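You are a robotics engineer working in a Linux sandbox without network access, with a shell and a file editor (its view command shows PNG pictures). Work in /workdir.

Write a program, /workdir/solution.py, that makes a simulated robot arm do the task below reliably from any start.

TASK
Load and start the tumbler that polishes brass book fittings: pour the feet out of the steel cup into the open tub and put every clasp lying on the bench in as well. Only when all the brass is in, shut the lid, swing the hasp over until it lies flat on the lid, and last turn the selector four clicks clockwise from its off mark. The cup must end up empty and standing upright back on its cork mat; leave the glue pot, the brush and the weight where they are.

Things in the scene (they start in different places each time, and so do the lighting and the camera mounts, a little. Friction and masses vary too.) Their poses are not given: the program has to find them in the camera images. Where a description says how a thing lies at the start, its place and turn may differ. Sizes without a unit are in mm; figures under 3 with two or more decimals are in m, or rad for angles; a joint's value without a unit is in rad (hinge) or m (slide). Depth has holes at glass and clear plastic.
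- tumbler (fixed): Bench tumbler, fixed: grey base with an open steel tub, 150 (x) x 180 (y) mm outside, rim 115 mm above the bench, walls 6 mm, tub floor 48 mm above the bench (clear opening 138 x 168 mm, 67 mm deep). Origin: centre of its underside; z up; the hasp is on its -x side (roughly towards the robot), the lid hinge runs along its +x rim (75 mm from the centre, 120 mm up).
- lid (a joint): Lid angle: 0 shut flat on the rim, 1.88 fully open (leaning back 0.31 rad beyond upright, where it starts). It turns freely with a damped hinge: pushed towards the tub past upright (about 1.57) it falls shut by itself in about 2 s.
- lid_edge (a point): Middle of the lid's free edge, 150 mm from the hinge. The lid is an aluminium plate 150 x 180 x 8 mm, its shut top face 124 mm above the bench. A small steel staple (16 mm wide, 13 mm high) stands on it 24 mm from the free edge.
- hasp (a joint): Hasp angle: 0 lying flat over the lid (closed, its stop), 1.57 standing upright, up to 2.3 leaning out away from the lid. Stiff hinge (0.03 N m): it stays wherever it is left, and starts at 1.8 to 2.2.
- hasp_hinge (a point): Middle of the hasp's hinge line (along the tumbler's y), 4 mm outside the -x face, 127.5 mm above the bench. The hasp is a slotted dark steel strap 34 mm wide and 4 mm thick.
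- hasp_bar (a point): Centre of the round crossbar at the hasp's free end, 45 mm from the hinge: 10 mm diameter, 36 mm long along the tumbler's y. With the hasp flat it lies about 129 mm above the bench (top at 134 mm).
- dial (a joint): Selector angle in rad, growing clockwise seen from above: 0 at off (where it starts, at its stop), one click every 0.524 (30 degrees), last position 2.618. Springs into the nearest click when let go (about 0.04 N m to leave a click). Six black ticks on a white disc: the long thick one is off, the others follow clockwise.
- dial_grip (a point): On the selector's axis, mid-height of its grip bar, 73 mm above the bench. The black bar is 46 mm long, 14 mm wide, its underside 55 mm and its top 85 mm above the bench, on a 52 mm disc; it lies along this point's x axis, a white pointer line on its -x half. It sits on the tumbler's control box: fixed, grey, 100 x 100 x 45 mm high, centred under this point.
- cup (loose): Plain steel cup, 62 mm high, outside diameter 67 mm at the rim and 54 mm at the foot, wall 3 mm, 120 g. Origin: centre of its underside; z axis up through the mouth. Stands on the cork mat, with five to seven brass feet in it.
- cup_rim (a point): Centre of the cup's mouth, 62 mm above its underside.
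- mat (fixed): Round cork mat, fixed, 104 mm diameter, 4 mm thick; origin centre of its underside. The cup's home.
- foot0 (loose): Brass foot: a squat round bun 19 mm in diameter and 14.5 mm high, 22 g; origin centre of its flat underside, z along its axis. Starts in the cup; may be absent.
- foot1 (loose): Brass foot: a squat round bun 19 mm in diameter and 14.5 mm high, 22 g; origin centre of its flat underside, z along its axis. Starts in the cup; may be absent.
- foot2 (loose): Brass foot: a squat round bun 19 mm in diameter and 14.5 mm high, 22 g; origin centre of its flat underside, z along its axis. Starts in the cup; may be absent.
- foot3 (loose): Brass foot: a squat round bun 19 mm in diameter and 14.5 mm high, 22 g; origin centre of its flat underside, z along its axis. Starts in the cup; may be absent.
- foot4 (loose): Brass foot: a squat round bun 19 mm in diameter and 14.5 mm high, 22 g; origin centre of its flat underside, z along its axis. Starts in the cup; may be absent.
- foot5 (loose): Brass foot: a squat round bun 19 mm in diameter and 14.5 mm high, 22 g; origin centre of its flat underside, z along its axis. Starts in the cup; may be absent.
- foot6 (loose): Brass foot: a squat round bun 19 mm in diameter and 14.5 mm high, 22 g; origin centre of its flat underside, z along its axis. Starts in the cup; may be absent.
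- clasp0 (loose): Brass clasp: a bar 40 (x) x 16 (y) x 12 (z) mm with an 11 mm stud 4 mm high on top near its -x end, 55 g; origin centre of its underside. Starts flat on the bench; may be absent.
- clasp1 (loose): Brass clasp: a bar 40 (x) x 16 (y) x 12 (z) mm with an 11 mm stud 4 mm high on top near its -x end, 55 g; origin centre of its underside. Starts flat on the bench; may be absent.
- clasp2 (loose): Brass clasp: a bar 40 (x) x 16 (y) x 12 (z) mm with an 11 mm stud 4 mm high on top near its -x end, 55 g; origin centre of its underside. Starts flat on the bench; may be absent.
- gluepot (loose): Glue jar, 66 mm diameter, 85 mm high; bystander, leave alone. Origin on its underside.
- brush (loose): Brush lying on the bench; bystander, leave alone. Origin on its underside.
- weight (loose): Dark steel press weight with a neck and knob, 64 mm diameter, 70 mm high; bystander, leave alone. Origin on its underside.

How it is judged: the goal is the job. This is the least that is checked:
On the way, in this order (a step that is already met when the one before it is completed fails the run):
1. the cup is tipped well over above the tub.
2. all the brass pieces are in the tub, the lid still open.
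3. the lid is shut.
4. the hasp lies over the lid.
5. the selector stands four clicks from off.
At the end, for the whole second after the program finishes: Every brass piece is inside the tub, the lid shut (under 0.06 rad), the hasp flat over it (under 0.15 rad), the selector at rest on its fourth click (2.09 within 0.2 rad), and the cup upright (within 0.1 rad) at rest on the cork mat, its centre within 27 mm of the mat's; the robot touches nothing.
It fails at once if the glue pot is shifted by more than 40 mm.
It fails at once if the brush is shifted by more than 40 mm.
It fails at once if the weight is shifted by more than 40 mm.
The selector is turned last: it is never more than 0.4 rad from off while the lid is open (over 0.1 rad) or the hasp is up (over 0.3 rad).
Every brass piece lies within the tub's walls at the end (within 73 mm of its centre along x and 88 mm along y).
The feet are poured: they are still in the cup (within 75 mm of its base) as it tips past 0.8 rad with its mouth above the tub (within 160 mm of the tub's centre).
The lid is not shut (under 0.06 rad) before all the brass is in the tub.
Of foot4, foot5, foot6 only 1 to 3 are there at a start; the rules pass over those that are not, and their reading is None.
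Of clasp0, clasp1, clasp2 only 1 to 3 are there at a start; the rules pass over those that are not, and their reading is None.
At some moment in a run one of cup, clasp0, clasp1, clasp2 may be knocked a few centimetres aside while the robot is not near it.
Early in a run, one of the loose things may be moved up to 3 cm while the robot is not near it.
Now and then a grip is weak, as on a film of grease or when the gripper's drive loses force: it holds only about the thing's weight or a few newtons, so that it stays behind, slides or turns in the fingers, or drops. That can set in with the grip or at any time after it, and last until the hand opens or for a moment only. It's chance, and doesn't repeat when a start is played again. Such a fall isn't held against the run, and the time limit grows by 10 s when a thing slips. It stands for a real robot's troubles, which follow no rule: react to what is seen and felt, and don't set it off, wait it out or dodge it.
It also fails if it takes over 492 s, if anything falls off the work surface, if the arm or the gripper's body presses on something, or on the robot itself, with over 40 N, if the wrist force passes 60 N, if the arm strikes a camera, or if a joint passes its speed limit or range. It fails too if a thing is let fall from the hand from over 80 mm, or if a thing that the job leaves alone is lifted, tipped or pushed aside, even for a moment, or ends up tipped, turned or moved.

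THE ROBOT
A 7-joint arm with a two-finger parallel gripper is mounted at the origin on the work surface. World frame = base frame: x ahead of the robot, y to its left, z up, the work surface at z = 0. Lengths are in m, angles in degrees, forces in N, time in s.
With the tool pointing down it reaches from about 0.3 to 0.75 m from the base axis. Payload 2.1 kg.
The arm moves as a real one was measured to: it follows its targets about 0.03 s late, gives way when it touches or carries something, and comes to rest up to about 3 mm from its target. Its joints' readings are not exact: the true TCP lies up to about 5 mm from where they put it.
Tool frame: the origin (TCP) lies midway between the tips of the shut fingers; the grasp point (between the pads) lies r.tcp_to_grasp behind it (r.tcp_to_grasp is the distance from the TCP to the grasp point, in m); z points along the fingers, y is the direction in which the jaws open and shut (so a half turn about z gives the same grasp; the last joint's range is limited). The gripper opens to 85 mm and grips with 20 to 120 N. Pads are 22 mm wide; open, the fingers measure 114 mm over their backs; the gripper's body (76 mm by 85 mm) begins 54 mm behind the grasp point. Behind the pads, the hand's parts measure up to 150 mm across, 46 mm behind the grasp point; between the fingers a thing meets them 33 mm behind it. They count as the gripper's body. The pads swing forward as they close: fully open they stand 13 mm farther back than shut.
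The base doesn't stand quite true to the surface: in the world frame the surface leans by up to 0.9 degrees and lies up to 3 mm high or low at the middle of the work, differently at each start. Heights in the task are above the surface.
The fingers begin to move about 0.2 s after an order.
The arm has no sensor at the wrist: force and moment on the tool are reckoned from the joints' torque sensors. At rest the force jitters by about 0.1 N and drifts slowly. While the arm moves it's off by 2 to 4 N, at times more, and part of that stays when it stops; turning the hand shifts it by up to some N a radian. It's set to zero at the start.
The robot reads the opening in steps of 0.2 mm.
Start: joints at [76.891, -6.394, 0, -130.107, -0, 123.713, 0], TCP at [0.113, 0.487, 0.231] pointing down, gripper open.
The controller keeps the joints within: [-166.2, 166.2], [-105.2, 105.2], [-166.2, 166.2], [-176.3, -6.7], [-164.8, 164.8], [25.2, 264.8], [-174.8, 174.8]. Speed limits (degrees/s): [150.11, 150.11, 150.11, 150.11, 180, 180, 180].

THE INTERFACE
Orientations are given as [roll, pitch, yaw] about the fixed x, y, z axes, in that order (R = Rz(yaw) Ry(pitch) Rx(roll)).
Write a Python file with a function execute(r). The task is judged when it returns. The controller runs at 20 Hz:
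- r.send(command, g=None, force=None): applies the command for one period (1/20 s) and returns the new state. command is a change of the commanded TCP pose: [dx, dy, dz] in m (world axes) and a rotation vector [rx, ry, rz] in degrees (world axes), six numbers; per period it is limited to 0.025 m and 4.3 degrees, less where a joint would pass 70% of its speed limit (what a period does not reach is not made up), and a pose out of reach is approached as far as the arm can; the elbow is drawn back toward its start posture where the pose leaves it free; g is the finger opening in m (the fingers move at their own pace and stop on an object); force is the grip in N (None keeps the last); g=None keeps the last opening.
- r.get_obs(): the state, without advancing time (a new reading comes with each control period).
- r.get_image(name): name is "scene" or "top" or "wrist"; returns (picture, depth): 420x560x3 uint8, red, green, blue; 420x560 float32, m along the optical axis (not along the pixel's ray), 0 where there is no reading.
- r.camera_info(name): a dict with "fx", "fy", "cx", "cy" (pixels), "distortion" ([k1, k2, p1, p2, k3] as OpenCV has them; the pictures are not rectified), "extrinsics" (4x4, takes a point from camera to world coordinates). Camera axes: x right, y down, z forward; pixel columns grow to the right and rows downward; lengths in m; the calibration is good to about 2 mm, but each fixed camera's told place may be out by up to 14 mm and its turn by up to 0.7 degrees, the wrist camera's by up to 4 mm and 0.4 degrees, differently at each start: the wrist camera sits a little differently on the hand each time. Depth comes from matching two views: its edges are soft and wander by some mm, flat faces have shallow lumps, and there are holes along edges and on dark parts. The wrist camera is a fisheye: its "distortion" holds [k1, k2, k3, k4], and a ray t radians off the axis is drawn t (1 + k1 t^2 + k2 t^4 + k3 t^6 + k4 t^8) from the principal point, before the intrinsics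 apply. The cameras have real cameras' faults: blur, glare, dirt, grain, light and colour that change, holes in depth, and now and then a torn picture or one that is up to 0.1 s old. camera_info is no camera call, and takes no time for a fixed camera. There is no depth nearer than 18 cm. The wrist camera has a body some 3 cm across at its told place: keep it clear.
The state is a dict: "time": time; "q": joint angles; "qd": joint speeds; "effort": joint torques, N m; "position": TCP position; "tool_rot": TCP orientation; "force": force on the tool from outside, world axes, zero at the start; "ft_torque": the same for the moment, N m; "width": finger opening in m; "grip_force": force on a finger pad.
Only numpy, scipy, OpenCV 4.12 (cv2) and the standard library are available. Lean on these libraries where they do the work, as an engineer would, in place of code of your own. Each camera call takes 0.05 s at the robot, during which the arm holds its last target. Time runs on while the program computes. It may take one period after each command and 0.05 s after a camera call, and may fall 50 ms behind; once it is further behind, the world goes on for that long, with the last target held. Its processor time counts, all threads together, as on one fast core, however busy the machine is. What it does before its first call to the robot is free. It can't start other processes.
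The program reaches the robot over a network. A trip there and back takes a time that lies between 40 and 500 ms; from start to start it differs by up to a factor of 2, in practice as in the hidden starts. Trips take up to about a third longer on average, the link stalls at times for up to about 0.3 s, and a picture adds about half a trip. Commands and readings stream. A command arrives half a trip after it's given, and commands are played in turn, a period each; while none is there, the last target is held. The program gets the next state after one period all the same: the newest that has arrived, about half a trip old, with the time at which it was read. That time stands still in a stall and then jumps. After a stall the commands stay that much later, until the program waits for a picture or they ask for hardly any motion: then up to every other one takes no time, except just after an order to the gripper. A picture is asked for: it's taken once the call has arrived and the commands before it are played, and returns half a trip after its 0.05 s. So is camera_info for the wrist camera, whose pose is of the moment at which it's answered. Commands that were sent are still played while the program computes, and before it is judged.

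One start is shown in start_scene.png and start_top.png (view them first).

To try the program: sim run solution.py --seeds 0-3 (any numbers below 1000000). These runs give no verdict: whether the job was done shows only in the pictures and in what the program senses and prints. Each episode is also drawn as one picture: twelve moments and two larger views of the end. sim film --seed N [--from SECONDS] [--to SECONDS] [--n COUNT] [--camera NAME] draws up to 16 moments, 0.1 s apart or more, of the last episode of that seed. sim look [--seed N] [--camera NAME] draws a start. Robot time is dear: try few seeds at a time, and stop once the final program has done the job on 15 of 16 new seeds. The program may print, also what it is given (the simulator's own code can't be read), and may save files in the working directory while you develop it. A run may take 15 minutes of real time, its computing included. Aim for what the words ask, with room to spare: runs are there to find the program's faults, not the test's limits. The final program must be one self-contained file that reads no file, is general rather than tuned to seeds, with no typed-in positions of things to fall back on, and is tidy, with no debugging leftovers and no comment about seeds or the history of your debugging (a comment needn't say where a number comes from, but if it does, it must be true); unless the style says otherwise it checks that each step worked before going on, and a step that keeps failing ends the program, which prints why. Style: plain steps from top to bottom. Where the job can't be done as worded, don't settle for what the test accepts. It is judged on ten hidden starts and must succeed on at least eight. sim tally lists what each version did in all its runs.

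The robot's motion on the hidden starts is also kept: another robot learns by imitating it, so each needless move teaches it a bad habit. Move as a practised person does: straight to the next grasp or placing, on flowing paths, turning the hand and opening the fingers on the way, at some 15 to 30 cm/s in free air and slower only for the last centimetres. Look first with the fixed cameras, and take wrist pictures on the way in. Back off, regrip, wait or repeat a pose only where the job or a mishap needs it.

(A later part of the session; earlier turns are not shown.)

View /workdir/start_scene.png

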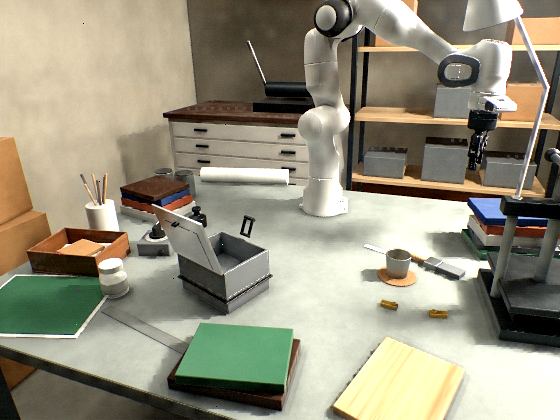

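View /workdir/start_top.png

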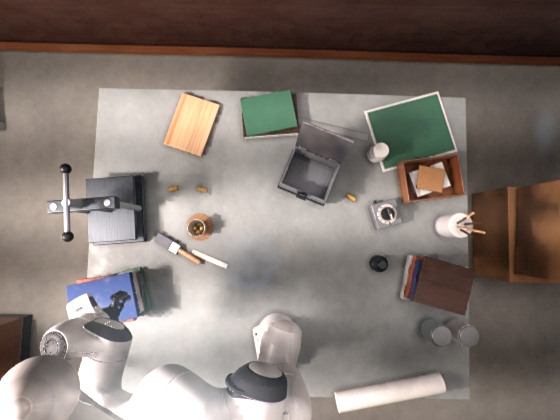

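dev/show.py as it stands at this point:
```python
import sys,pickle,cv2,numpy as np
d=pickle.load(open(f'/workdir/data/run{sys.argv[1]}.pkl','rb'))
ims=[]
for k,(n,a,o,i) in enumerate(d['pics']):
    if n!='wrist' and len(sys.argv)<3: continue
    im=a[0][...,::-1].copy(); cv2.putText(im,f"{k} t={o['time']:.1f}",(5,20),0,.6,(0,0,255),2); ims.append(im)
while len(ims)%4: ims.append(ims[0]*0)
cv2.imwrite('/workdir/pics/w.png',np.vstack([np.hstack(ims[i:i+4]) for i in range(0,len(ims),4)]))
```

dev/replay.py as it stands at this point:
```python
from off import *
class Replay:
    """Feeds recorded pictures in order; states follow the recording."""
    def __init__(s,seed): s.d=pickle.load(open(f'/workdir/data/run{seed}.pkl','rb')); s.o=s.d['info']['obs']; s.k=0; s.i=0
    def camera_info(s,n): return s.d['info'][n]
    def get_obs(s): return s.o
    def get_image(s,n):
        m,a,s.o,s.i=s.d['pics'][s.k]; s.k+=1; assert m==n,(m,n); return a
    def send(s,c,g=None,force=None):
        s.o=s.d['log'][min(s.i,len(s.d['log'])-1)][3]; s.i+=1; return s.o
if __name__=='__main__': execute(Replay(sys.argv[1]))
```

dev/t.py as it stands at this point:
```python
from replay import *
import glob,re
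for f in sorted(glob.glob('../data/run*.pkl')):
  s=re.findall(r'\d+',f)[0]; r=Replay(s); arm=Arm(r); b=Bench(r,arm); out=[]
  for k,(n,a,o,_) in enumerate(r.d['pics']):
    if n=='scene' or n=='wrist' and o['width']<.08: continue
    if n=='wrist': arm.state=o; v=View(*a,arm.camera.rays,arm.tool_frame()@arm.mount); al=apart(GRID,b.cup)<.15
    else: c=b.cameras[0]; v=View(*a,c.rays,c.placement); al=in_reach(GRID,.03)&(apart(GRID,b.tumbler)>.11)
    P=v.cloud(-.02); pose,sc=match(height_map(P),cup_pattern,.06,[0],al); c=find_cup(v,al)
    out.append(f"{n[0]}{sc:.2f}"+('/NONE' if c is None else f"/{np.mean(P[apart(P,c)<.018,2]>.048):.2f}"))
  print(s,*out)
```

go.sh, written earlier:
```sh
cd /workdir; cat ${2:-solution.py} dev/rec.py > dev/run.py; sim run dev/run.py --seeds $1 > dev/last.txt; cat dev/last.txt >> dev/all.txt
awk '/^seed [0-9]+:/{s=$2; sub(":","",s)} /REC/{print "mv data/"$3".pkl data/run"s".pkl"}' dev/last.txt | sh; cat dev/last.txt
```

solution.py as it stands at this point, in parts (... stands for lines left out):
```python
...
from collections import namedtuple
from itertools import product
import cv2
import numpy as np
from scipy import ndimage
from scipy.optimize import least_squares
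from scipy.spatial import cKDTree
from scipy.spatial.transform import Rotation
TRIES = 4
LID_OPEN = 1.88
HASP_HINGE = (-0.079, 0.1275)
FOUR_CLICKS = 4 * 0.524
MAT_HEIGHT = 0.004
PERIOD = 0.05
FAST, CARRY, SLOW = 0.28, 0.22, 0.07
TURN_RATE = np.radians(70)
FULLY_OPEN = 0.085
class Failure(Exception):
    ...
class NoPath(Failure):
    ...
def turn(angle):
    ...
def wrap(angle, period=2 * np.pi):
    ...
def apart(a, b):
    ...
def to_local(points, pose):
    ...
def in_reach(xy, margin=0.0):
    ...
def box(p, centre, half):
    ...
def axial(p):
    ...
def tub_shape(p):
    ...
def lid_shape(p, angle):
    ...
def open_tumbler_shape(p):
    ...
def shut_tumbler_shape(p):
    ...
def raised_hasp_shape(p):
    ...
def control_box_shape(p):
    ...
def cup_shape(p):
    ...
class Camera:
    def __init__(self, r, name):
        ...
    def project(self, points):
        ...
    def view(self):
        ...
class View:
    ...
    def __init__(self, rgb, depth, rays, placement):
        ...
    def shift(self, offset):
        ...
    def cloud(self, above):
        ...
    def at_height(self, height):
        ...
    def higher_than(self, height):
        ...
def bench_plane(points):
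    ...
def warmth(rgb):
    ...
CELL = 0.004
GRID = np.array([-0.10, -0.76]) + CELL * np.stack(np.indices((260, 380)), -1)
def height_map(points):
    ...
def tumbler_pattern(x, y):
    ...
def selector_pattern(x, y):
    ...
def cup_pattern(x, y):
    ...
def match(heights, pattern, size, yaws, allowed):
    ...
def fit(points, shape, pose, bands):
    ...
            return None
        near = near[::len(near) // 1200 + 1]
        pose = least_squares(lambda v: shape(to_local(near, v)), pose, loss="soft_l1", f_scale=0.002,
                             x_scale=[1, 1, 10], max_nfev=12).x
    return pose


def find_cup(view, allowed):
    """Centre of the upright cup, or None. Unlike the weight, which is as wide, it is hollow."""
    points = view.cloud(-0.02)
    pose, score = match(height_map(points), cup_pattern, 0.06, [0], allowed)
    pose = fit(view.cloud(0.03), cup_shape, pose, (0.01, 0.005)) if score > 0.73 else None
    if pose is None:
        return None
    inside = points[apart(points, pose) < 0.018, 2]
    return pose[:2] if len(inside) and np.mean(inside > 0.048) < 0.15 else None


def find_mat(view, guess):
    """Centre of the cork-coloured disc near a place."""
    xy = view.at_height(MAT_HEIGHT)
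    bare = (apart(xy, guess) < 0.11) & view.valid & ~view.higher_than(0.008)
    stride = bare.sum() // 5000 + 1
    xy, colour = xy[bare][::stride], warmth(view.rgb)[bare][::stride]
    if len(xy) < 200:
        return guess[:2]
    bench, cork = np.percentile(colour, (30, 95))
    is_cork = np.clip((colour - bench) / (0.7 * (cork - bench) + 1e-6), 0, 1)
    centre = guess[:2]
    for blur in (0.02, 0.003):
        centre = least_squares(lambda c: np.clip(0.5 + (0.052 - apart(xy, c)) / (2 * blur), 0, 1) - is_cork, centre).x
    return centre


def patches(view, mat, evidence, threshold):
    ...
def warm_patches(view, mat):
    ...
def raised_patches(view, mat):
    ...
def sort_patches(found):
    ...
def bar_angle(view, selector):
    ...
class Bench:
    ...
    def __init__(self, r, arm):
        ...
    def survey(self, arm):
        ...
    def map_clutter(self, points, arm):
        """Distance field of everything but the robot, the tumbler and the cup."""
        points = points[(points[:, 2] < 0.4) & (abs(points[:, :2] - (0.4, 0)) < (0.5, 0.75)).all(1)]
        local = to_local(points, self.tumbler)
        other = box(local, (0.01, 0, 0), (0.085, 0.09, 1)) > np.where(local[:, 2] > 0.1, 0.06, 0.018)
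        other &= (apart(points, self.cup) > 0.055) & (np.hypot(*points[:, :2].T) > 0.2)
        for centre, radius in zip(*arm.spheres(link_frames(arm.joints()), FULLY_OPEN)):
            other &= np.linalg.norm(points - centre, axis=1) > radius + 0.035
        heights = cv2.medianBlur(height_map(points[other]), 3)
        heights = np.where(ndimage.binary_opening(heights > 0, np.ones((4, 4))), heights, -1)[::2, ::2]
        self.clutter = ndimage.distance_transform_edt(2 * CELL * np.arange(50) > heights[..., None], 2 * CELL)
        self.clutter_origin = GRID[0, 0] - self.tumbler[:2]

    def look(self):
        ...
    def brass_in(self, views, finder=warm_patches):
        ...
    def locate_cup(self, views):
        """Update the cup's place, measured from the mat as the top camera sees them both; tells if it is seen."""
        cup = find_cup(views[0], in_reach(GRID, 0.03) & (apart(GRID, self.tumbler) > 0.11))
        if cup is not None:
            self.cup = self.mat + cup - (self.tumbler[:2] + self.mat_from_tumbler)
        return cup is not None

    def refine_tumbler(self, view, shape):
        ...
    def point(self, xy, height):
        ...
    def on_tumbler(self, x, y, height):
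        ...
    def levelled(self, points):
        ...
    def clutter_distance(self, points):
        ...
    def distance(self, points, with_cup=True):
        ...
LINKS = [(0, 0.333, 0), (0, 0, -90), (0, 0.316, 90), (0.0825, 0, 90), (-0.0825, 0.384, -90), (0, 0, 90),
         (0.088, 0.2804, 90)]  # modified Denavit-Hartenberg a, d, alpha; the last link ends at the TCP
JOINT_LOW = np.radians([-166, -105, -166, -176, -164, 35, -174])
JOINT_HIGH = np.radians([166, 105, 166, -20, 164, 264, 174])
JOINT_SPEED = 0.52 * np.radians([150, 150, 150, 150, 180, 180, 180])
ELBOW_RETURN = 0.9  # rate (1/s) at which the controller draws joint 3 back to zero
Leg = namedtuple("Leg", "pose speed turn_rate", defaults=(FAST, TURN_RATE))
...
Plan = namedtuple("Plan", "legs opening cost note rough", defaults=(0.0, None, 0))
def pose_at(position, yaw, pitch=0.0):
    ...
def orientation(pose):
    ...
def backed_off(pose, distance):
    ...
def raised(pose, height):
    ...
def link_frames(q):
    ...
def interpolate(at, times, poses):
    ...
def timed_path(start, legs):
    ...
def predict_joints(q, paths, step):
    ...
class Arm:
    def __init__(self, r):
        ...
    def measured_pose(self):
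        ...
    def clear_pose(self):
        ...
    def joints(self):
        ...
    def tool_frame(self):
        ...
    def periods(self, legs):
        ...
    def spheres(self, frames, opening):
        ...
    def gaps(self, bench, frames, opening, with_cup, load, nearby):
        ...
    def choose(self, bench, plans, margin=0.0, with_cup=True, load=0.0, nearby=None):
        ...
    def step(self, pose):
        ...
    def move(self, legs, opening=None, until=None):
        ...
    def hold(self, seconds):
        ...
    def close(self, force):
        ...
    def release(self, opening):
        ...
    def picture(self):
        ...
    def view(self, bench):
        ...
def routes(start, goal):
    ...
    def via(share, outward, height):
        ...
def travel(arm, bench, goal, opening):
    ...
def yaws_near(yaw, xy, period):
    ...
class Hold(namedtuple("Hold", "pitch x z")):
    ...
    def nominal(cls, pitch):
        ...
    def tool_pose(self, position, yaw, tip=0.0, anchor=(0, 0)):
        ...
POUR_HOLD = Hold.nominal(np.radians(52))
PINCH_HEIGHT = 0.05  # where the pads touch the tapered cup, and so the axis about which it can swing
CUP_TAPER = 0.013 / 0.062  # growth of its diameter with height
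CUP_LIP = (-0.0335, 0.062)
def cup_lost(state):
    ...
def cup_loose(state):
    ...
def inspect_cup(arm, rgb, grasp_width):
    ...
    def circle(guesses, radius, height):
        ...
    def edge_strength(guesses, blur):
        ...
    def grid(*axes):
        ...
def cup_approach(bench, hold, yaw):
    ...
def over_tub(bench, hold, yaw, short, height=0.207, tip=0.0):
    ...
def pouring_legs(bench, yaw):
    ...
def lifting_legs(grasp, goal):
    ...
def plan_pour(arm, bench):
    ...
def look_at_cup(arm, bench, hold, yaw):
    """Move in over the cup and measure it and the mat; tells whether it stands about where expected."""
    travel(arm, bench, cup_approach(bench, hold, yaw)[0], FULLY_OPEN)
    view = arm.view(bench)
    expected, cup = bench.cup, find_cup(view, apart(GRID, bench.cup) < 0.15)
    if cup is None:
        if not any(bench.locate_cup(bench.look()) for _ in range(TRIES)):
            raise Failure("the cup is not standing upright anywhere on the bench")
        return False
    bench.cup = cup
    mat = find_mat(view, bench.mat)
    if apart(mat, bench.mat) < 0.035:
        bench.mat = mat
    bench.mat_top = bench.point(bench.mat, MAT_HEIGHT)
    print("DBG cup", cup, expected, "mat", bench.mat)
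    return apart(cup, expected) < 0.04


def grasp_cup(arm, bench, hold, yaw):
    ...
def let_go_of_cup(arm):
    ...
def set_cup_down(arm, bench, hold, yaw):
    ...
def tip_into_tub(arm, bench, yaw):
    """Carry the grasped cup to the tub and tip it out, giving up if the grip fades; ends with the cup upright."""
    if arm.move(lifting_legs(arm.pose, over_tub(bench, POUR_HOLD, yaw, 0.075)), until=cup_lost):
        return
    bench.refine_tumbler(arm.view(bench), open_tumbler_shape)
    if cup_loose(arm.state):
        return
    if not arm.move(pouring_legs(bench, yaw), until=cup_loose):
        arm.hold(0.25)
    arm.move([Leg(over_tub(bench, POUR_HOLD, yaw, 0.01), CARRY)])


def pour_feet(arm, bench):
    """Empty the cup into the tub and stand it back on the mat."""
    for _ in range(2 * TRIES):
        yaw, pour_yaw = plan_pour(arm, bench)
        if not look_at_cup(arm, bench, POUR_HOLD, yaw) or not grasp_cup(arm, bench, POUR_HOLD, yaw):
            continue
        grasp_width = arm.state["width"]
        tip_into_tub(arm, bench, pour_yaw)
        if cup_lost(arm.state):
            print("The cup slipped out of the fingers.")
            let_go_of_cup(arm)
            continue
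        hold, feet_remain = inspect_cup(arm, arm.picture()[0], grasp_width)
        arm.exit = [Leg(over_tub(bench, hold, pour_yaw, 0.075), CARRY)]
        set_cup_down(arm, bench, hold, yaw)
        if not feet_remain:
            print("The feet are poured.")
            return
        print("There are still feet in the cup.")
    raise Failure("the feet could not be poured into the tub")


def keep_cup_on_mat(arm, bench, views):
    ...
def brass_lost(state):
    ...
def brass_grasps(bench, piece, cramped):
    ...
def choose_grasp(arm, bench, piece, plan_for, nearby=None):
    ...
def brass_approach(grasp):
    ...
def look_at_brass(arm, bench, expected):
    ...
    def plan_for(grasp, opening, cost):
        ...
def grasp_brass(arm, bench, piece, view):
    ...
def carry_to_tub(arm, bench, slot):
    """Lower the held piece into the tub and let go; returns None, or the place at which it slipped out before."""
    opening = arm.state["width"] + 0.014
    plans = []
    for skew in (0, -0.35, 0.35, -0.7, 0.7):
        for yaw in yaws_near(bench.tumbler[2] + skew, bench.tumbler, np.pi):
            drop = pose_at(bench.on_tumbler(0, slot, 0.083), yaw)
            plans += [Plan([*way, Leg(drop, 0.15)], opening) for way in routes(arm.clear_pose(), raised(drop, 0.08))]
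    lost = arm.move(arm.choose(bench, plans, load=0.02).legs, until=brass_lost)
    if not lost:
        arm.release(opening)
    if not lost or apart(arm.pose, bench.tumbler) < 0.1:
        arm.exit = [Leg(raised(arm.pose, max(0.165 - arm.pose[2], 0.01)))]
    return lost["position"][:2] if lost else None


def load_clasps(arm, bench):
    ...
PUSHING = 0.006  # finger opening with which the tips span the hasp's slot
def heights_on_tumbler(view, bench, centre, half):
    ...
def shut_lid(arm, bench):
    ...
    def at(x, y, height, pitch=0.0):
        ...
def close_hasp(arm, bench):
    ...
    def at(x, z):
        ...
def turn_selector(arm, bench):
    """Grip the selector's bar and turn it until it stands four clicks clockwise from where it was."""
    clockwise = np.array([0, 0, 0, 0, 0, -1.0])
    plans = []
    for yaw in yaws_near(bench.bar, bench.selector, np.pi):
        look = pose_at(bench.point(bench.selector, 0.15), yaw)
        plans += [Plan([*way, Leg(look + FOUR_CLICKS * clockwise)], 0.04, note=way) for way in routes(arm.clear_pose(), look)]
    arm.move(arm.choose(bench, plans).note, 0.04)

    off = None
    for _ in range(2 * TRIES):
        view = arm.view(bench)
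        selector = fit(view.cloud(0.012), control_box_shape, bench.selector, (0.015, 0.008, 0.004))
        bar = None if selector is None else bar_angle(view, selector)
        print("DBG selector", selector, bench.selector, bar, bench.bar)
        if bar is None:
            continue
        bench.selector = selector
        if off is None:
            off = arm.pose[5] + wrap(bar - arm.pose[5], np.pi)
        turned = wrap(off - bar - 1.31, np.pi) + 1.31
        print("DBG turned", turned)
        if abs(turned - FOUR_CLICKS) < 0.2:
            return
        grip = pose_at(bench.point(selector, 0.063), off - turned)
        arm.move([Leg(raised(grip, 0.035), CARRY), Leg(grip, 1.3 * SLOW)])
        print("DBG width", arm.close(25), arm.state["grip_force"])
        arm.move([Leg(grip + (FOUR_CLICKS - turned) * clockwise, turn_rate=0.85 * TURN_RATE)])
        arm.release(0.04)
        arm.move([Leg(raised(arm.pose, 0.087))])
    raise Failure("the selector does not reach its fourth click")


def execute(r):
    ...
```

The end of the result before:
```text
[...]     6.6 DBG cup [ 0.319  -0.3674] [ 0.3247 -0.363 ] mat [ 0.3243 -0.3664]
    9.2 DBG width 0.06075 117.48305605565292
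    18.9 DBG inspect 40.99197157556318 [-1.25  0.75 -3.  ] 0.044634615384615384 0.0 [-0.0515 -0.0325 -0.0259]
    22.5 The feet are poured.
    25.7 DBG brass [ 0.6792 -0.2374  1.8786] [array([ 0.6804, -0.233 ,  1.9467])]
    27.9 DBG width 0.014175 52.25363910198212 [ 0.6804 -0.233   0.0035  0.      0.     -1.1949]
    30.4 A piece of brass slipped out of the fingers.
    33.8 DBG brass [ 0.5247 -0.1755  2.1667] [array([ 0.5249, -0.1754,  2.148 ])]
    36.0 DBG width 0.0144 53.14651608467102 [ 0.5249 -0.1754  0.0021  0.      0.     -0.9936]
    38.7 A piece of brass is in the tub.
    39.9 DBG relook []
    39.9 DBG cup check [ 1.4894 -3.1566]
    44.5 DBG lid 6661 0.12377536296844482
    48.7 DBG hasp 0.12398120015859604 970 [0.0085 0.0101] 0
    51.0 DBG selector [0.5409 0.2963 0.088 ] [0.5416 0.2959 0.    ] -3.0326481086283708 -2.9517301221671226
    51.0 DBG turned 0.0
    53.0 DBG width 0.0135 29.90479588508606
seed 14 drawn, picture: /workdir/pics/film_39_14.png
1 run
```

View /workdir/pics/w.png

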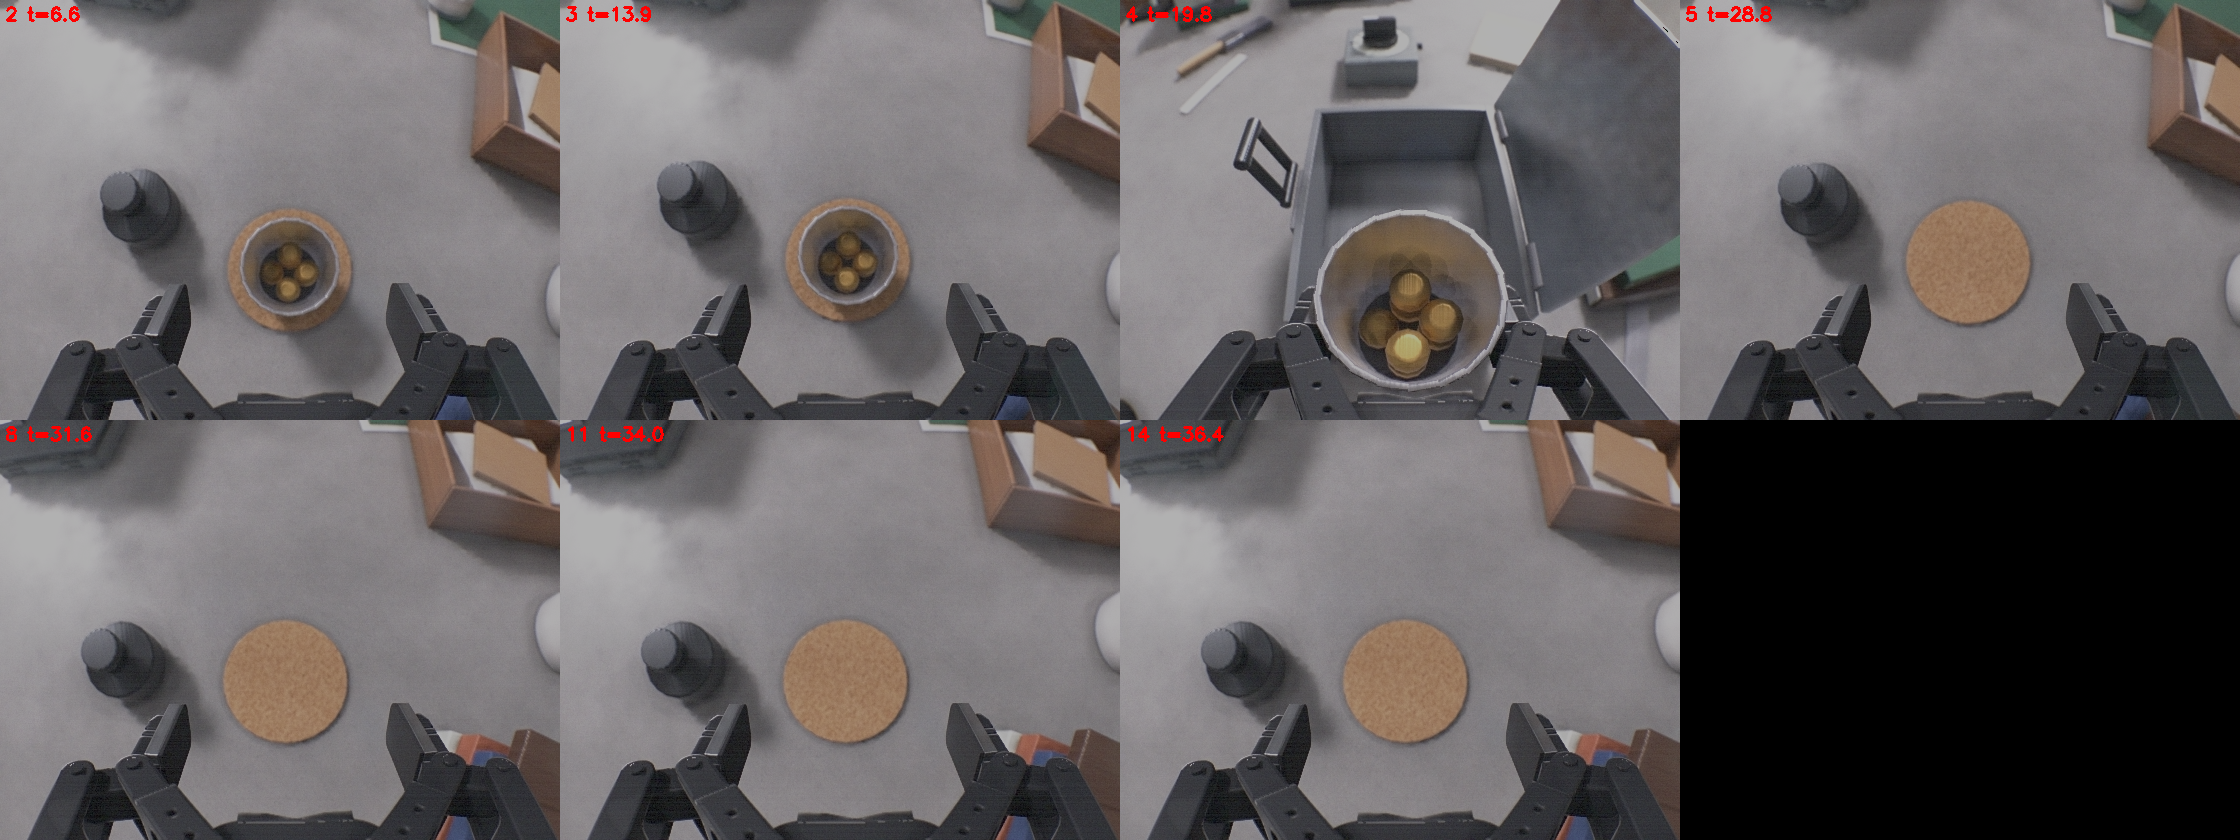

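```bash
cd /workdir; python3 - <<'E'
s=open('solution.py').read()
def rep(a,b):
    global s
    assert s.count(a)==1,(s.count(a),a); s=s.replace(a,b)
def between(a,b,new):
    global s
    i=s.index(a); j=s.index(b,i) if b else len(s); s=s[:i]+new+s[j:]
between("def find_cup","def find_mat",'''def find_cup(view, allowed):
    """Centre of the upright cup within the allowed cells of GRID, or None."""
    pose, score = match(height_map(view.cloud(-0.02)), cup_pattern, 0.06, [0], allowed)
    pose = fit(view.cloud(0.03), cup_shape, pose, (0.01, 0.005)) if score > 0.78 else None
    return None if pose is None else pose[:2]


''')
rep('''        self.clutter_origin =''','''        self.open_bench = ndimage.zoom(heights < 0, 2, order=0) & in_reach(GRID, 0.03) & (apart(GRID, self.tumbler) > 0.1)
        self.clutter_origin =''')
rep("find_cup(views[0], in_reach(GRID, 0.03) & (apart(GRID, self.tumbler) > 0.11))","find_cup(views[0], self.open_bench)")
rep("find_cup(view, apart(GRID, bench.cup) < 0.15)","find_cup(view, bench.open_bench & (apart(GRID, bench.cup) < 0.15))")
rep("over_tub(bench, POUR_HOLD, yaw, 0.075)), until=cup_lost):","over_tub(bench, POUR_HOLD, yaw, 0.075)), until=cup_loose):")
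rep('''"""Carry the grasped cup to the tub and tip it out, giving up if the grip fades; ends with the cup upright."""''','''"""Carry the grasped cup to the tub and tip it out, breaking off if the grip fades; ends with the cup upright."""''')
rep('''        if cup_lost(arm.state):
            print("The cup slipped out of the fingers.")
            let_go_of_cup(arm)
            continue
        hold, feet_remain = inspect_cup(arm, arm.picture()[0], grasp_width)
        arm.exit = [Leg(over_tub(bench, hold, pour_yaw, 0.075), CARRY)]
''','''        rgb, _ = arm.picture()
        if cup_lost(arm.state):
            print("The cup slipped out of the fingers.")
            let_go_of_cup(arm)
            continue
        hold, feet_remain = inspect_cup(arm, rgb, grasp_width)
        if apart(arm.pose, bench.tumbler) < 0.12:
            arm.exit = [Leg(over_tub(bench, hold, pour_yaw, 0.075), CARRY)]
''')
rep('''    clockwise = np.array''','''    opening = 0.058  # clears the bar whichever way it points
    clockwise = np.array''')
rep("clockwise)], 0.04, note","clockwise)], opening, note")
rep(".note, 0.04)",".note, opening)")
rep("arm.release(0.04)","arm.release(opening)")
open('solution.py','w').write(s)
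E
sed -i 's/g=.0618/g=.0630/' dev/inject.py; (cat solution.py dev/inject.py; echo "STAY,PIVOT,AT=0,1,25") > dev/v_inj.py; sh dev/go.sh 14 dev/v_inj.py | grep -v -e 'choose' -e printed -e tumbler -e REC; cd dev; python3 show.py 14
```

View /workdir/pics/w.png

```text
seed 14: ran (67.1 s, 1.62 s of it while the program computed)
  peaks (forces smoothed over 0.04 s; joint_speed as a share of its limit): {'wrist_N': 8.24, 'joint_speed': 0.5}
    6.7 DBG cup [ 0.3192 -0.3674] [ 0.3247 -0.363 ] mat [ 0.3245 -0.3662]
    9.2 DBG width 0.06075 117.56164479165818
    18.9 DBG inspect 50.99732385852106 [-0.75  0.5  -2.  ] 0.04678076923076922 0.0 [-0.0554 -0.0343 -0.0271]
    22.5 The feet are poured.
    25.7 DBG brass [ 0.6791 -0.2375  1.8786] [array([ 0.6805, -0.2327,  1.9528])]
    27.9 DBG width 0.0144 52.231780886650085 [ 0.6805 -0.2327  0.0035  0.      0.     -1.1888]
    30.4 A piece of brass slipped out of the fingers.
    34.1 DBG brass [ 0.5632 -0.1649  1.2956] [array([ 0.5611, -0.1667,  1.3241])]
    36.4 DBG width 0.014175 51.47913157939911 [ 0.5611 -0.1667  0.0038  0.      0.25   -1.8175]
    39.4 A piece of brass is in the tub.
    40.6 DBG relook []
    40.6 DBG cup check [ 2.2837 -5.1303]
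    45.2 DBG lid 6672 0.12377546727657318
    49.5 DBG hasp 0.12396801263093948 949 [0.0084 0.0102] 0
    51.7 DBG selector [0.541  0.2964 0.102 ] [0.5419 0.2936 0.    ] -3.0372596115044175 -2.9517301221671226
    51.7 DBG turned 0.0
    53.9 DBG width 0.0135 28.588637709617615
    58.3 DBG selector [0.5398 0.2914 0.0794] [0.541  0.2964 0.102 ] 2.187706625550519 -2.9517301221671226
    58.3 DBG turned 1.0582190701246499
    61.1 DBG width 0.0135 28.752237260341644
    64.5 DBG selector [0.5388 0.2915 0.0998] [0.5398 0.2914 0.0794] 1.1581687424777574 -2.9517301221671226
    64.5 DBG turned 2.0877569531974114
    65.6 DBG cup check [ 0.9428 -5.2481]
    65.6 Done.
seed 14 drawn, picture: /workdir/pics/film_40_14.png
1 run
```

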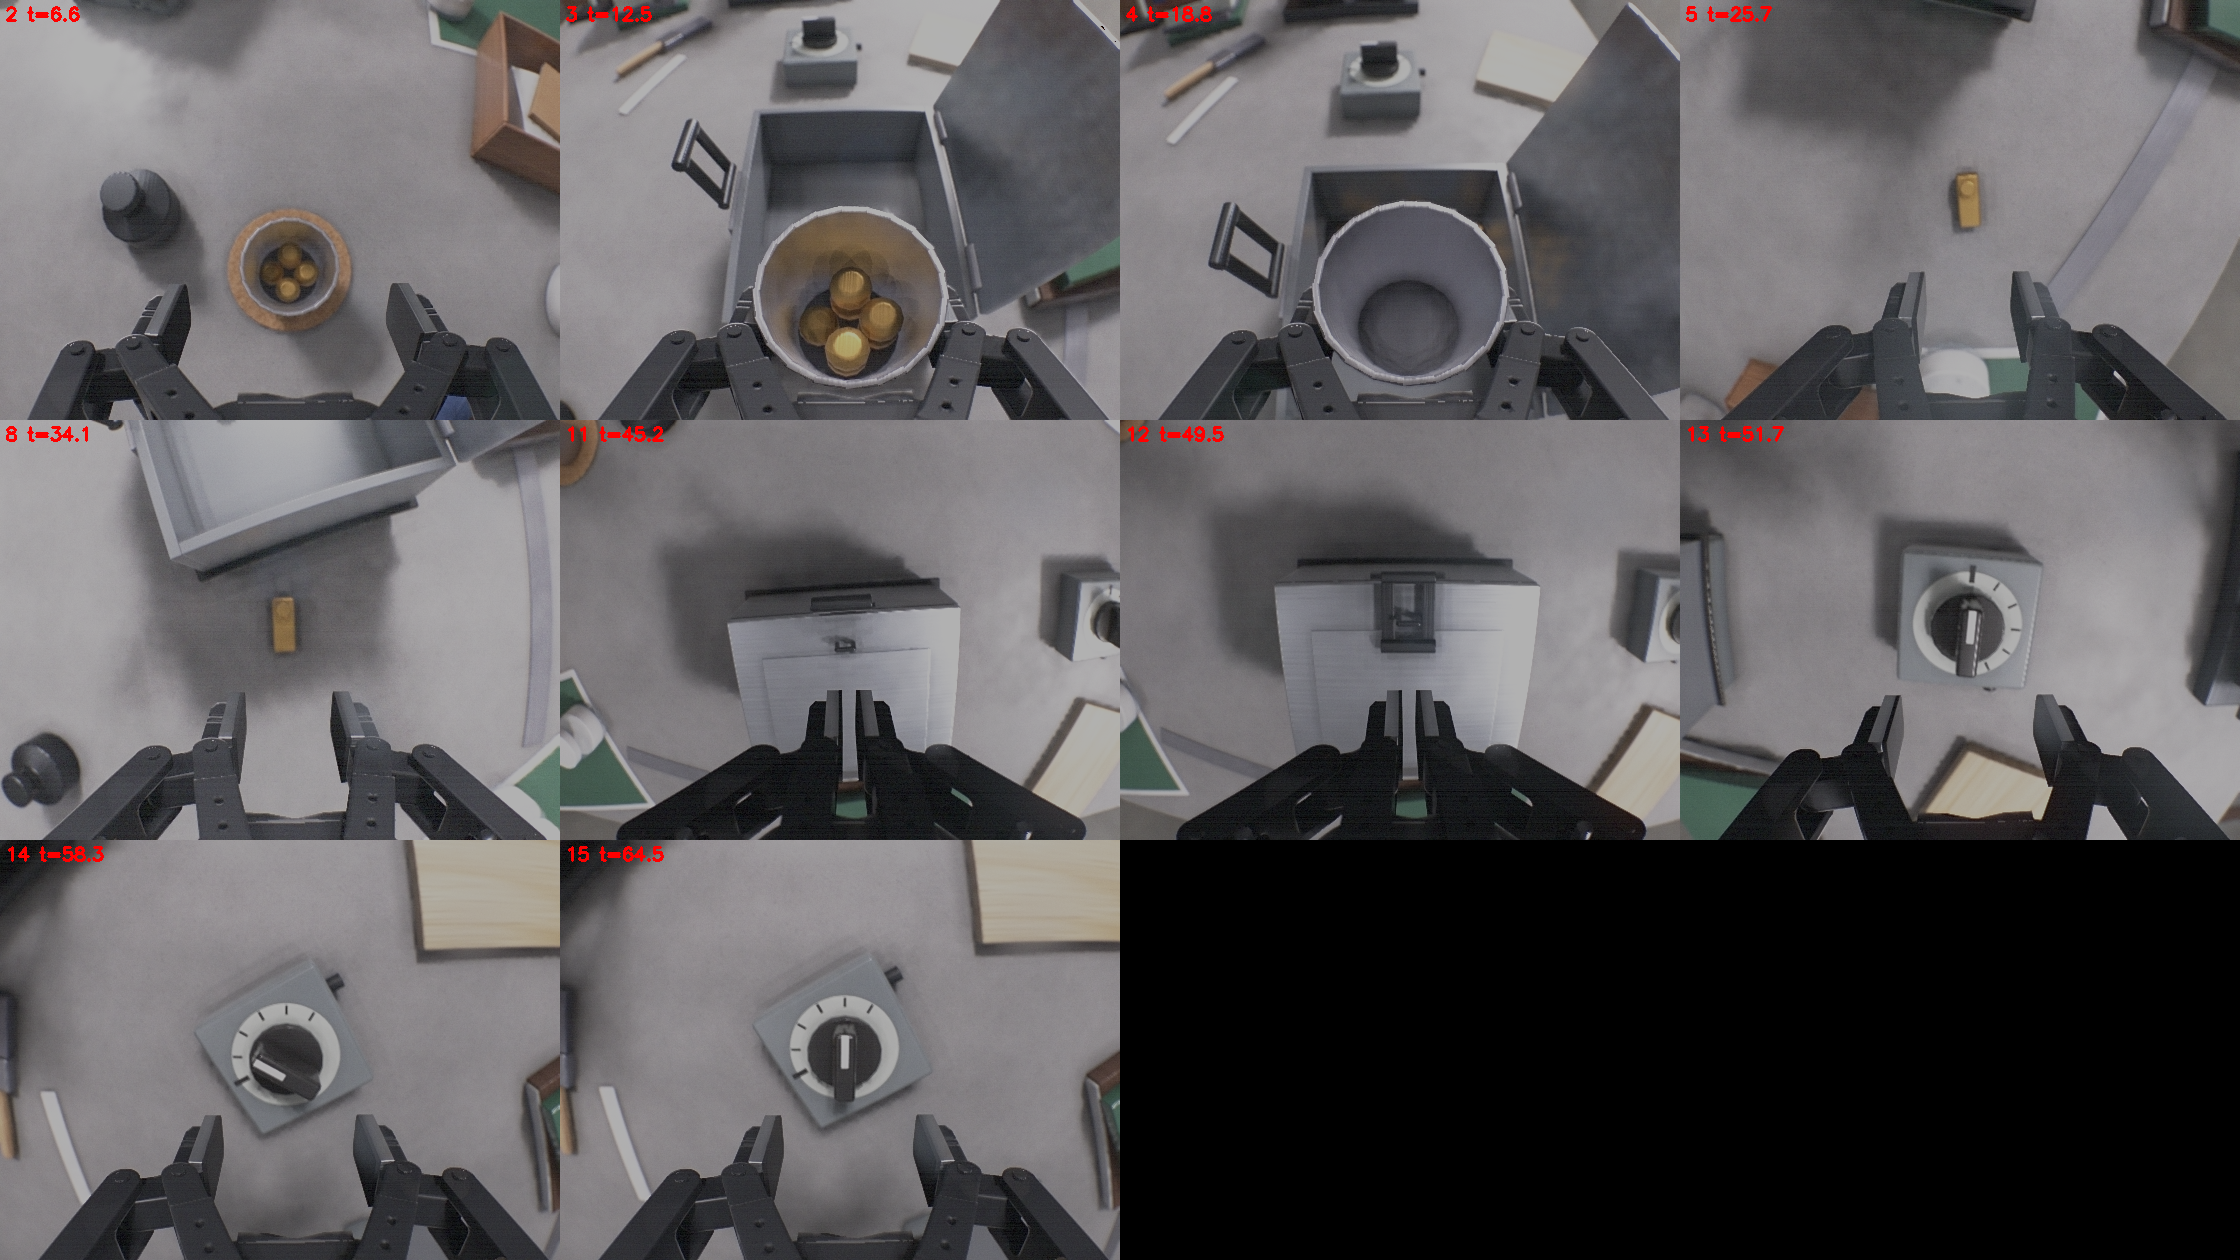

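```bash
cd /workdir; grep -e tumbler -e '^seed.*ran' dev/all.txt | awk '/^seed/{printf "\n%s ",$2} /tumbler/{gsub(/[\[\]]/," "); printf " | d %.1f %.1f %.1f", ($4-$7)*1000,($5-$8)*1000,($6-$9)*57.3}'; echo; python3 - <<'E'
import pickle
print([(round(o['time'],1),g,round(o['width']*1e3,1),round(o['grip_force']),round(o['tool_rot'][1])) for c,g,_,o in pickle.load(open('data/run14.pkl','rb'))['log'][::2] if 13<o['time']<16])
E
```

```text

3:  | d -1.8 6.0 0.4
0:  | d 2.2 1.0 0.9 | d -2.7 0.3 -0.4
1:  | d 7.8 -10.5 0.8 | d -5.7 6.5 0.2
2:  | d 1.0 0.8 0.5 | d -3.4 -2.9 0.1
4:  | d -1.1 2.1 0.6 | d 3.8 -2.4 0.3
5:  | d -11.2 6.0 -1.0 | d 1.0 3.5 0.3
6:  | d -9.4 5.9 -0.7 | d 4.0 1.5 0.3
7:  | d 0.1 0.6 -0.1 | d -2.7 -6.4 0.3
8:  | d -4.3 10.2 1.7
9:  | d 1.0 -1.1 0.0 | d -6.3 -1.1 0.3
8:  | d -1.0 5.2 1.7 | d -5.3 1.9 0.3
10:  | d -8.0 -12.5 0.8 | d 7.6 3.9 0.1
11:  | d 4.8 12.7 -1.6 | d 5.5 -4.0 0.4
12:  | d -0.5 -7.1 1.2 | d -3.7 -1.6 -0.0
13:  | d -11.3 1.5 0.7 | d 4.2 -4.4 0.2
14:  | d -3.5 -7.0 -1.8 | d 4.9 0.4 0.0
15:  | d 0.5 -1.0 1.7 | d -2.4 -2.8 -0.2
16:  | d 2.7 -2.9 0.2 | d 0.3 4.4 0.2
4:  | d -2.0 -2.1 0.5 | d 4.6 3.8 0.2
7:  | d -1.0 -2.6 -0.1 | d -0.4 -0.8 0.4
8:  | d -1.4 5.6 1.6 | d -2.8 -1.6 0.2
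15:  | d -0.9 -0.6 1.7 | d -1.5 -5.3 -0.2
14:  | d -2.7 -10.5 1.2 | d -0.5 -7.9 -2.8 | d 2.1 3.8 3.7
14:  | d -0.5 -7.9 -2.8 | d 2.4 1.5 3.8
[(13.1, 0.0, 60.8, 118, 52), (13.2, 0.0, 60.8, 118, 50), (13.3, 0.0, 60.8, 118, 46), (13.3, 0.0, 60.8, 118, 41), (13.4, 0.0, 60.8, 118, 34), (13.6, 0.0, 60.8, 118, 25), (13.7, 0.063, 60.8, 118, 18), (13.8, 0.063, 60.8, 118, 13), (13.9, 0.063, 60.8, 118, 7), (14.0, 0.063, 60.8, 118, 1), (14.1, 0.063, 60.8, 118, -5), (14.2, 0.063, 62.8, 32, -9), (14.2, 0.0, 63.0, 27, -14), (14.4, 0.0, 63.0, 27, -19), (14.4, 0.0, 63.0, 27, -22), (14.5, 0.0, 63.0, 27, -27), (14.7, 0.0, 63.0, 27, -33), (14.8, 0.0, 61.0, 119, -36), (14.8, 0.0, 60.8, 118, -40), (14.9, 0.0, 60.8, 117, -44), (15.0, 0.0, 60.8, 118, -48), (15.2, 0.0, 60.5, 118, -53), (15.2, 0.0, 60.5, 118, -56), (15.3, 0.0, 60.5, 117, -60), (15.4, 0.0, 60.1, 117, -65), (15.6, 0.0, 60.1, 117, -71), (15.7, 0.0, 60.1, 117, -73), (15.8, 0.0, 60.1, 117, -74), (15.9, 0.0, 60.1, 117, -74), (16.0, 0.0, 60.1, 117, -74)]
```

```bash
cd /workdir/dev; export OMP_NUM_THREADS=1 OPENBLAS_NUM_THREADS=1; cat > t.py <<'E'
from replay import *
import glob,re
ims=[]
for s in (14,4,7,8,15,10,13):
  r=Replay(s); arm=Arm(r); b=Bench(r,arm)
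  n,a,o,_=r.d['pics'][3]; arm.state=o; v=View(*a,arm.camera.rays,arm.tool_frame()@arm.mount)
  P=v.cloud(.055); f=fit(P,open_tumbler_shape,b.tumbler,(.02,.01,.005)); f2=fit(P,open_tumbler_shape,f,(.02,.01,.005,.005))
  print(s,b.tumbler,f,f2,v.plane,len(r.d['pics']),o['tool_rot'],np.degrees(b.tumbler[2]))
  if len(ims)<3:
    L=to_local(P,f); L=L[(abs(L[:,:2])<.15).all(1)]; im=np.full((600,1200,3),255,np.uint8)
    for p in L[::2]:
      c=(int(p[2]*900),0,255-int(p[2]*900)); cv2.circle(im,(int(300+p[0]*2000),int(300-p[1]*2000)),0,c); cv2.circle(im,(int(900+p[0]*2000),int(590-p[2]*2000)),0,(int(128+p[1]*800),100,0))
    cv2.rectangle(im,(150,120),(450,480),(0,160,0)); cv2.line(im,(1050,350),(int(1050+300*.304),int(350-300*.953)),(0,0,255)); ims.append(im)
cv2.imwrite('../pics/w.png',np.vstack(ims))
E
python3 t.py
```

View /workdir/pics/w.png

```text
14 [ 0.59  -0.011  0.059] [ 0.59  -0.019  0.01 ] [ 0.59  -0.018  0.009] [ 0.006 -0.003 -0.006] 18 [179.85   51.856 -86.917] 3.398044950278546
4 [ 0.542  0.053 -0.126] [ 0.54   0.051 -0.118] [ 0.54   0.051 -0.118] [-0.009 -0.006  0.002] 14 [179.843  51.779 -97.616] -7.238423616303427
7 [ 0.539  0.008 -0.402] [ 0.538  0.005 -0.403] [ 0.538  0.005 -0.403] [ 0.003  0.021 -0.003] 15 [179.803  51.738  66.631] -23.040605626571367
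8 [0.553 0.069 0.551] [0.551 0.075 0.578] [0.551 0.075 0.579] [-0.002  0.002 -0.002] 16 [179.803  51.775 -58.657] 31.553774011886937
15 [ 0.596  0.05  -0.149] [ 0.595  0.05  -0.119] [ 0.595  0.05  -0.119] [ 0.004  0.021 -0.006] 15 [179.838  51.696  81.34 ] -8.538376827871447
10 [0.526 0.119 0.337] [0.518 0.106 0.35 ] [0.518 0.106 0.35 ] [-0.01   0.006  0.   ] 16 [179.801  51.8   -70.956] 19.28485678604142
13 [ 0.559 -0.022 -0.127] [ 0.547 -0.02  -0.115] [ 0.547 -0.02  -0.115] [-0.014  0.005  0.004] 23 [179.802  51.703  82.453] -7.25972699455897
```

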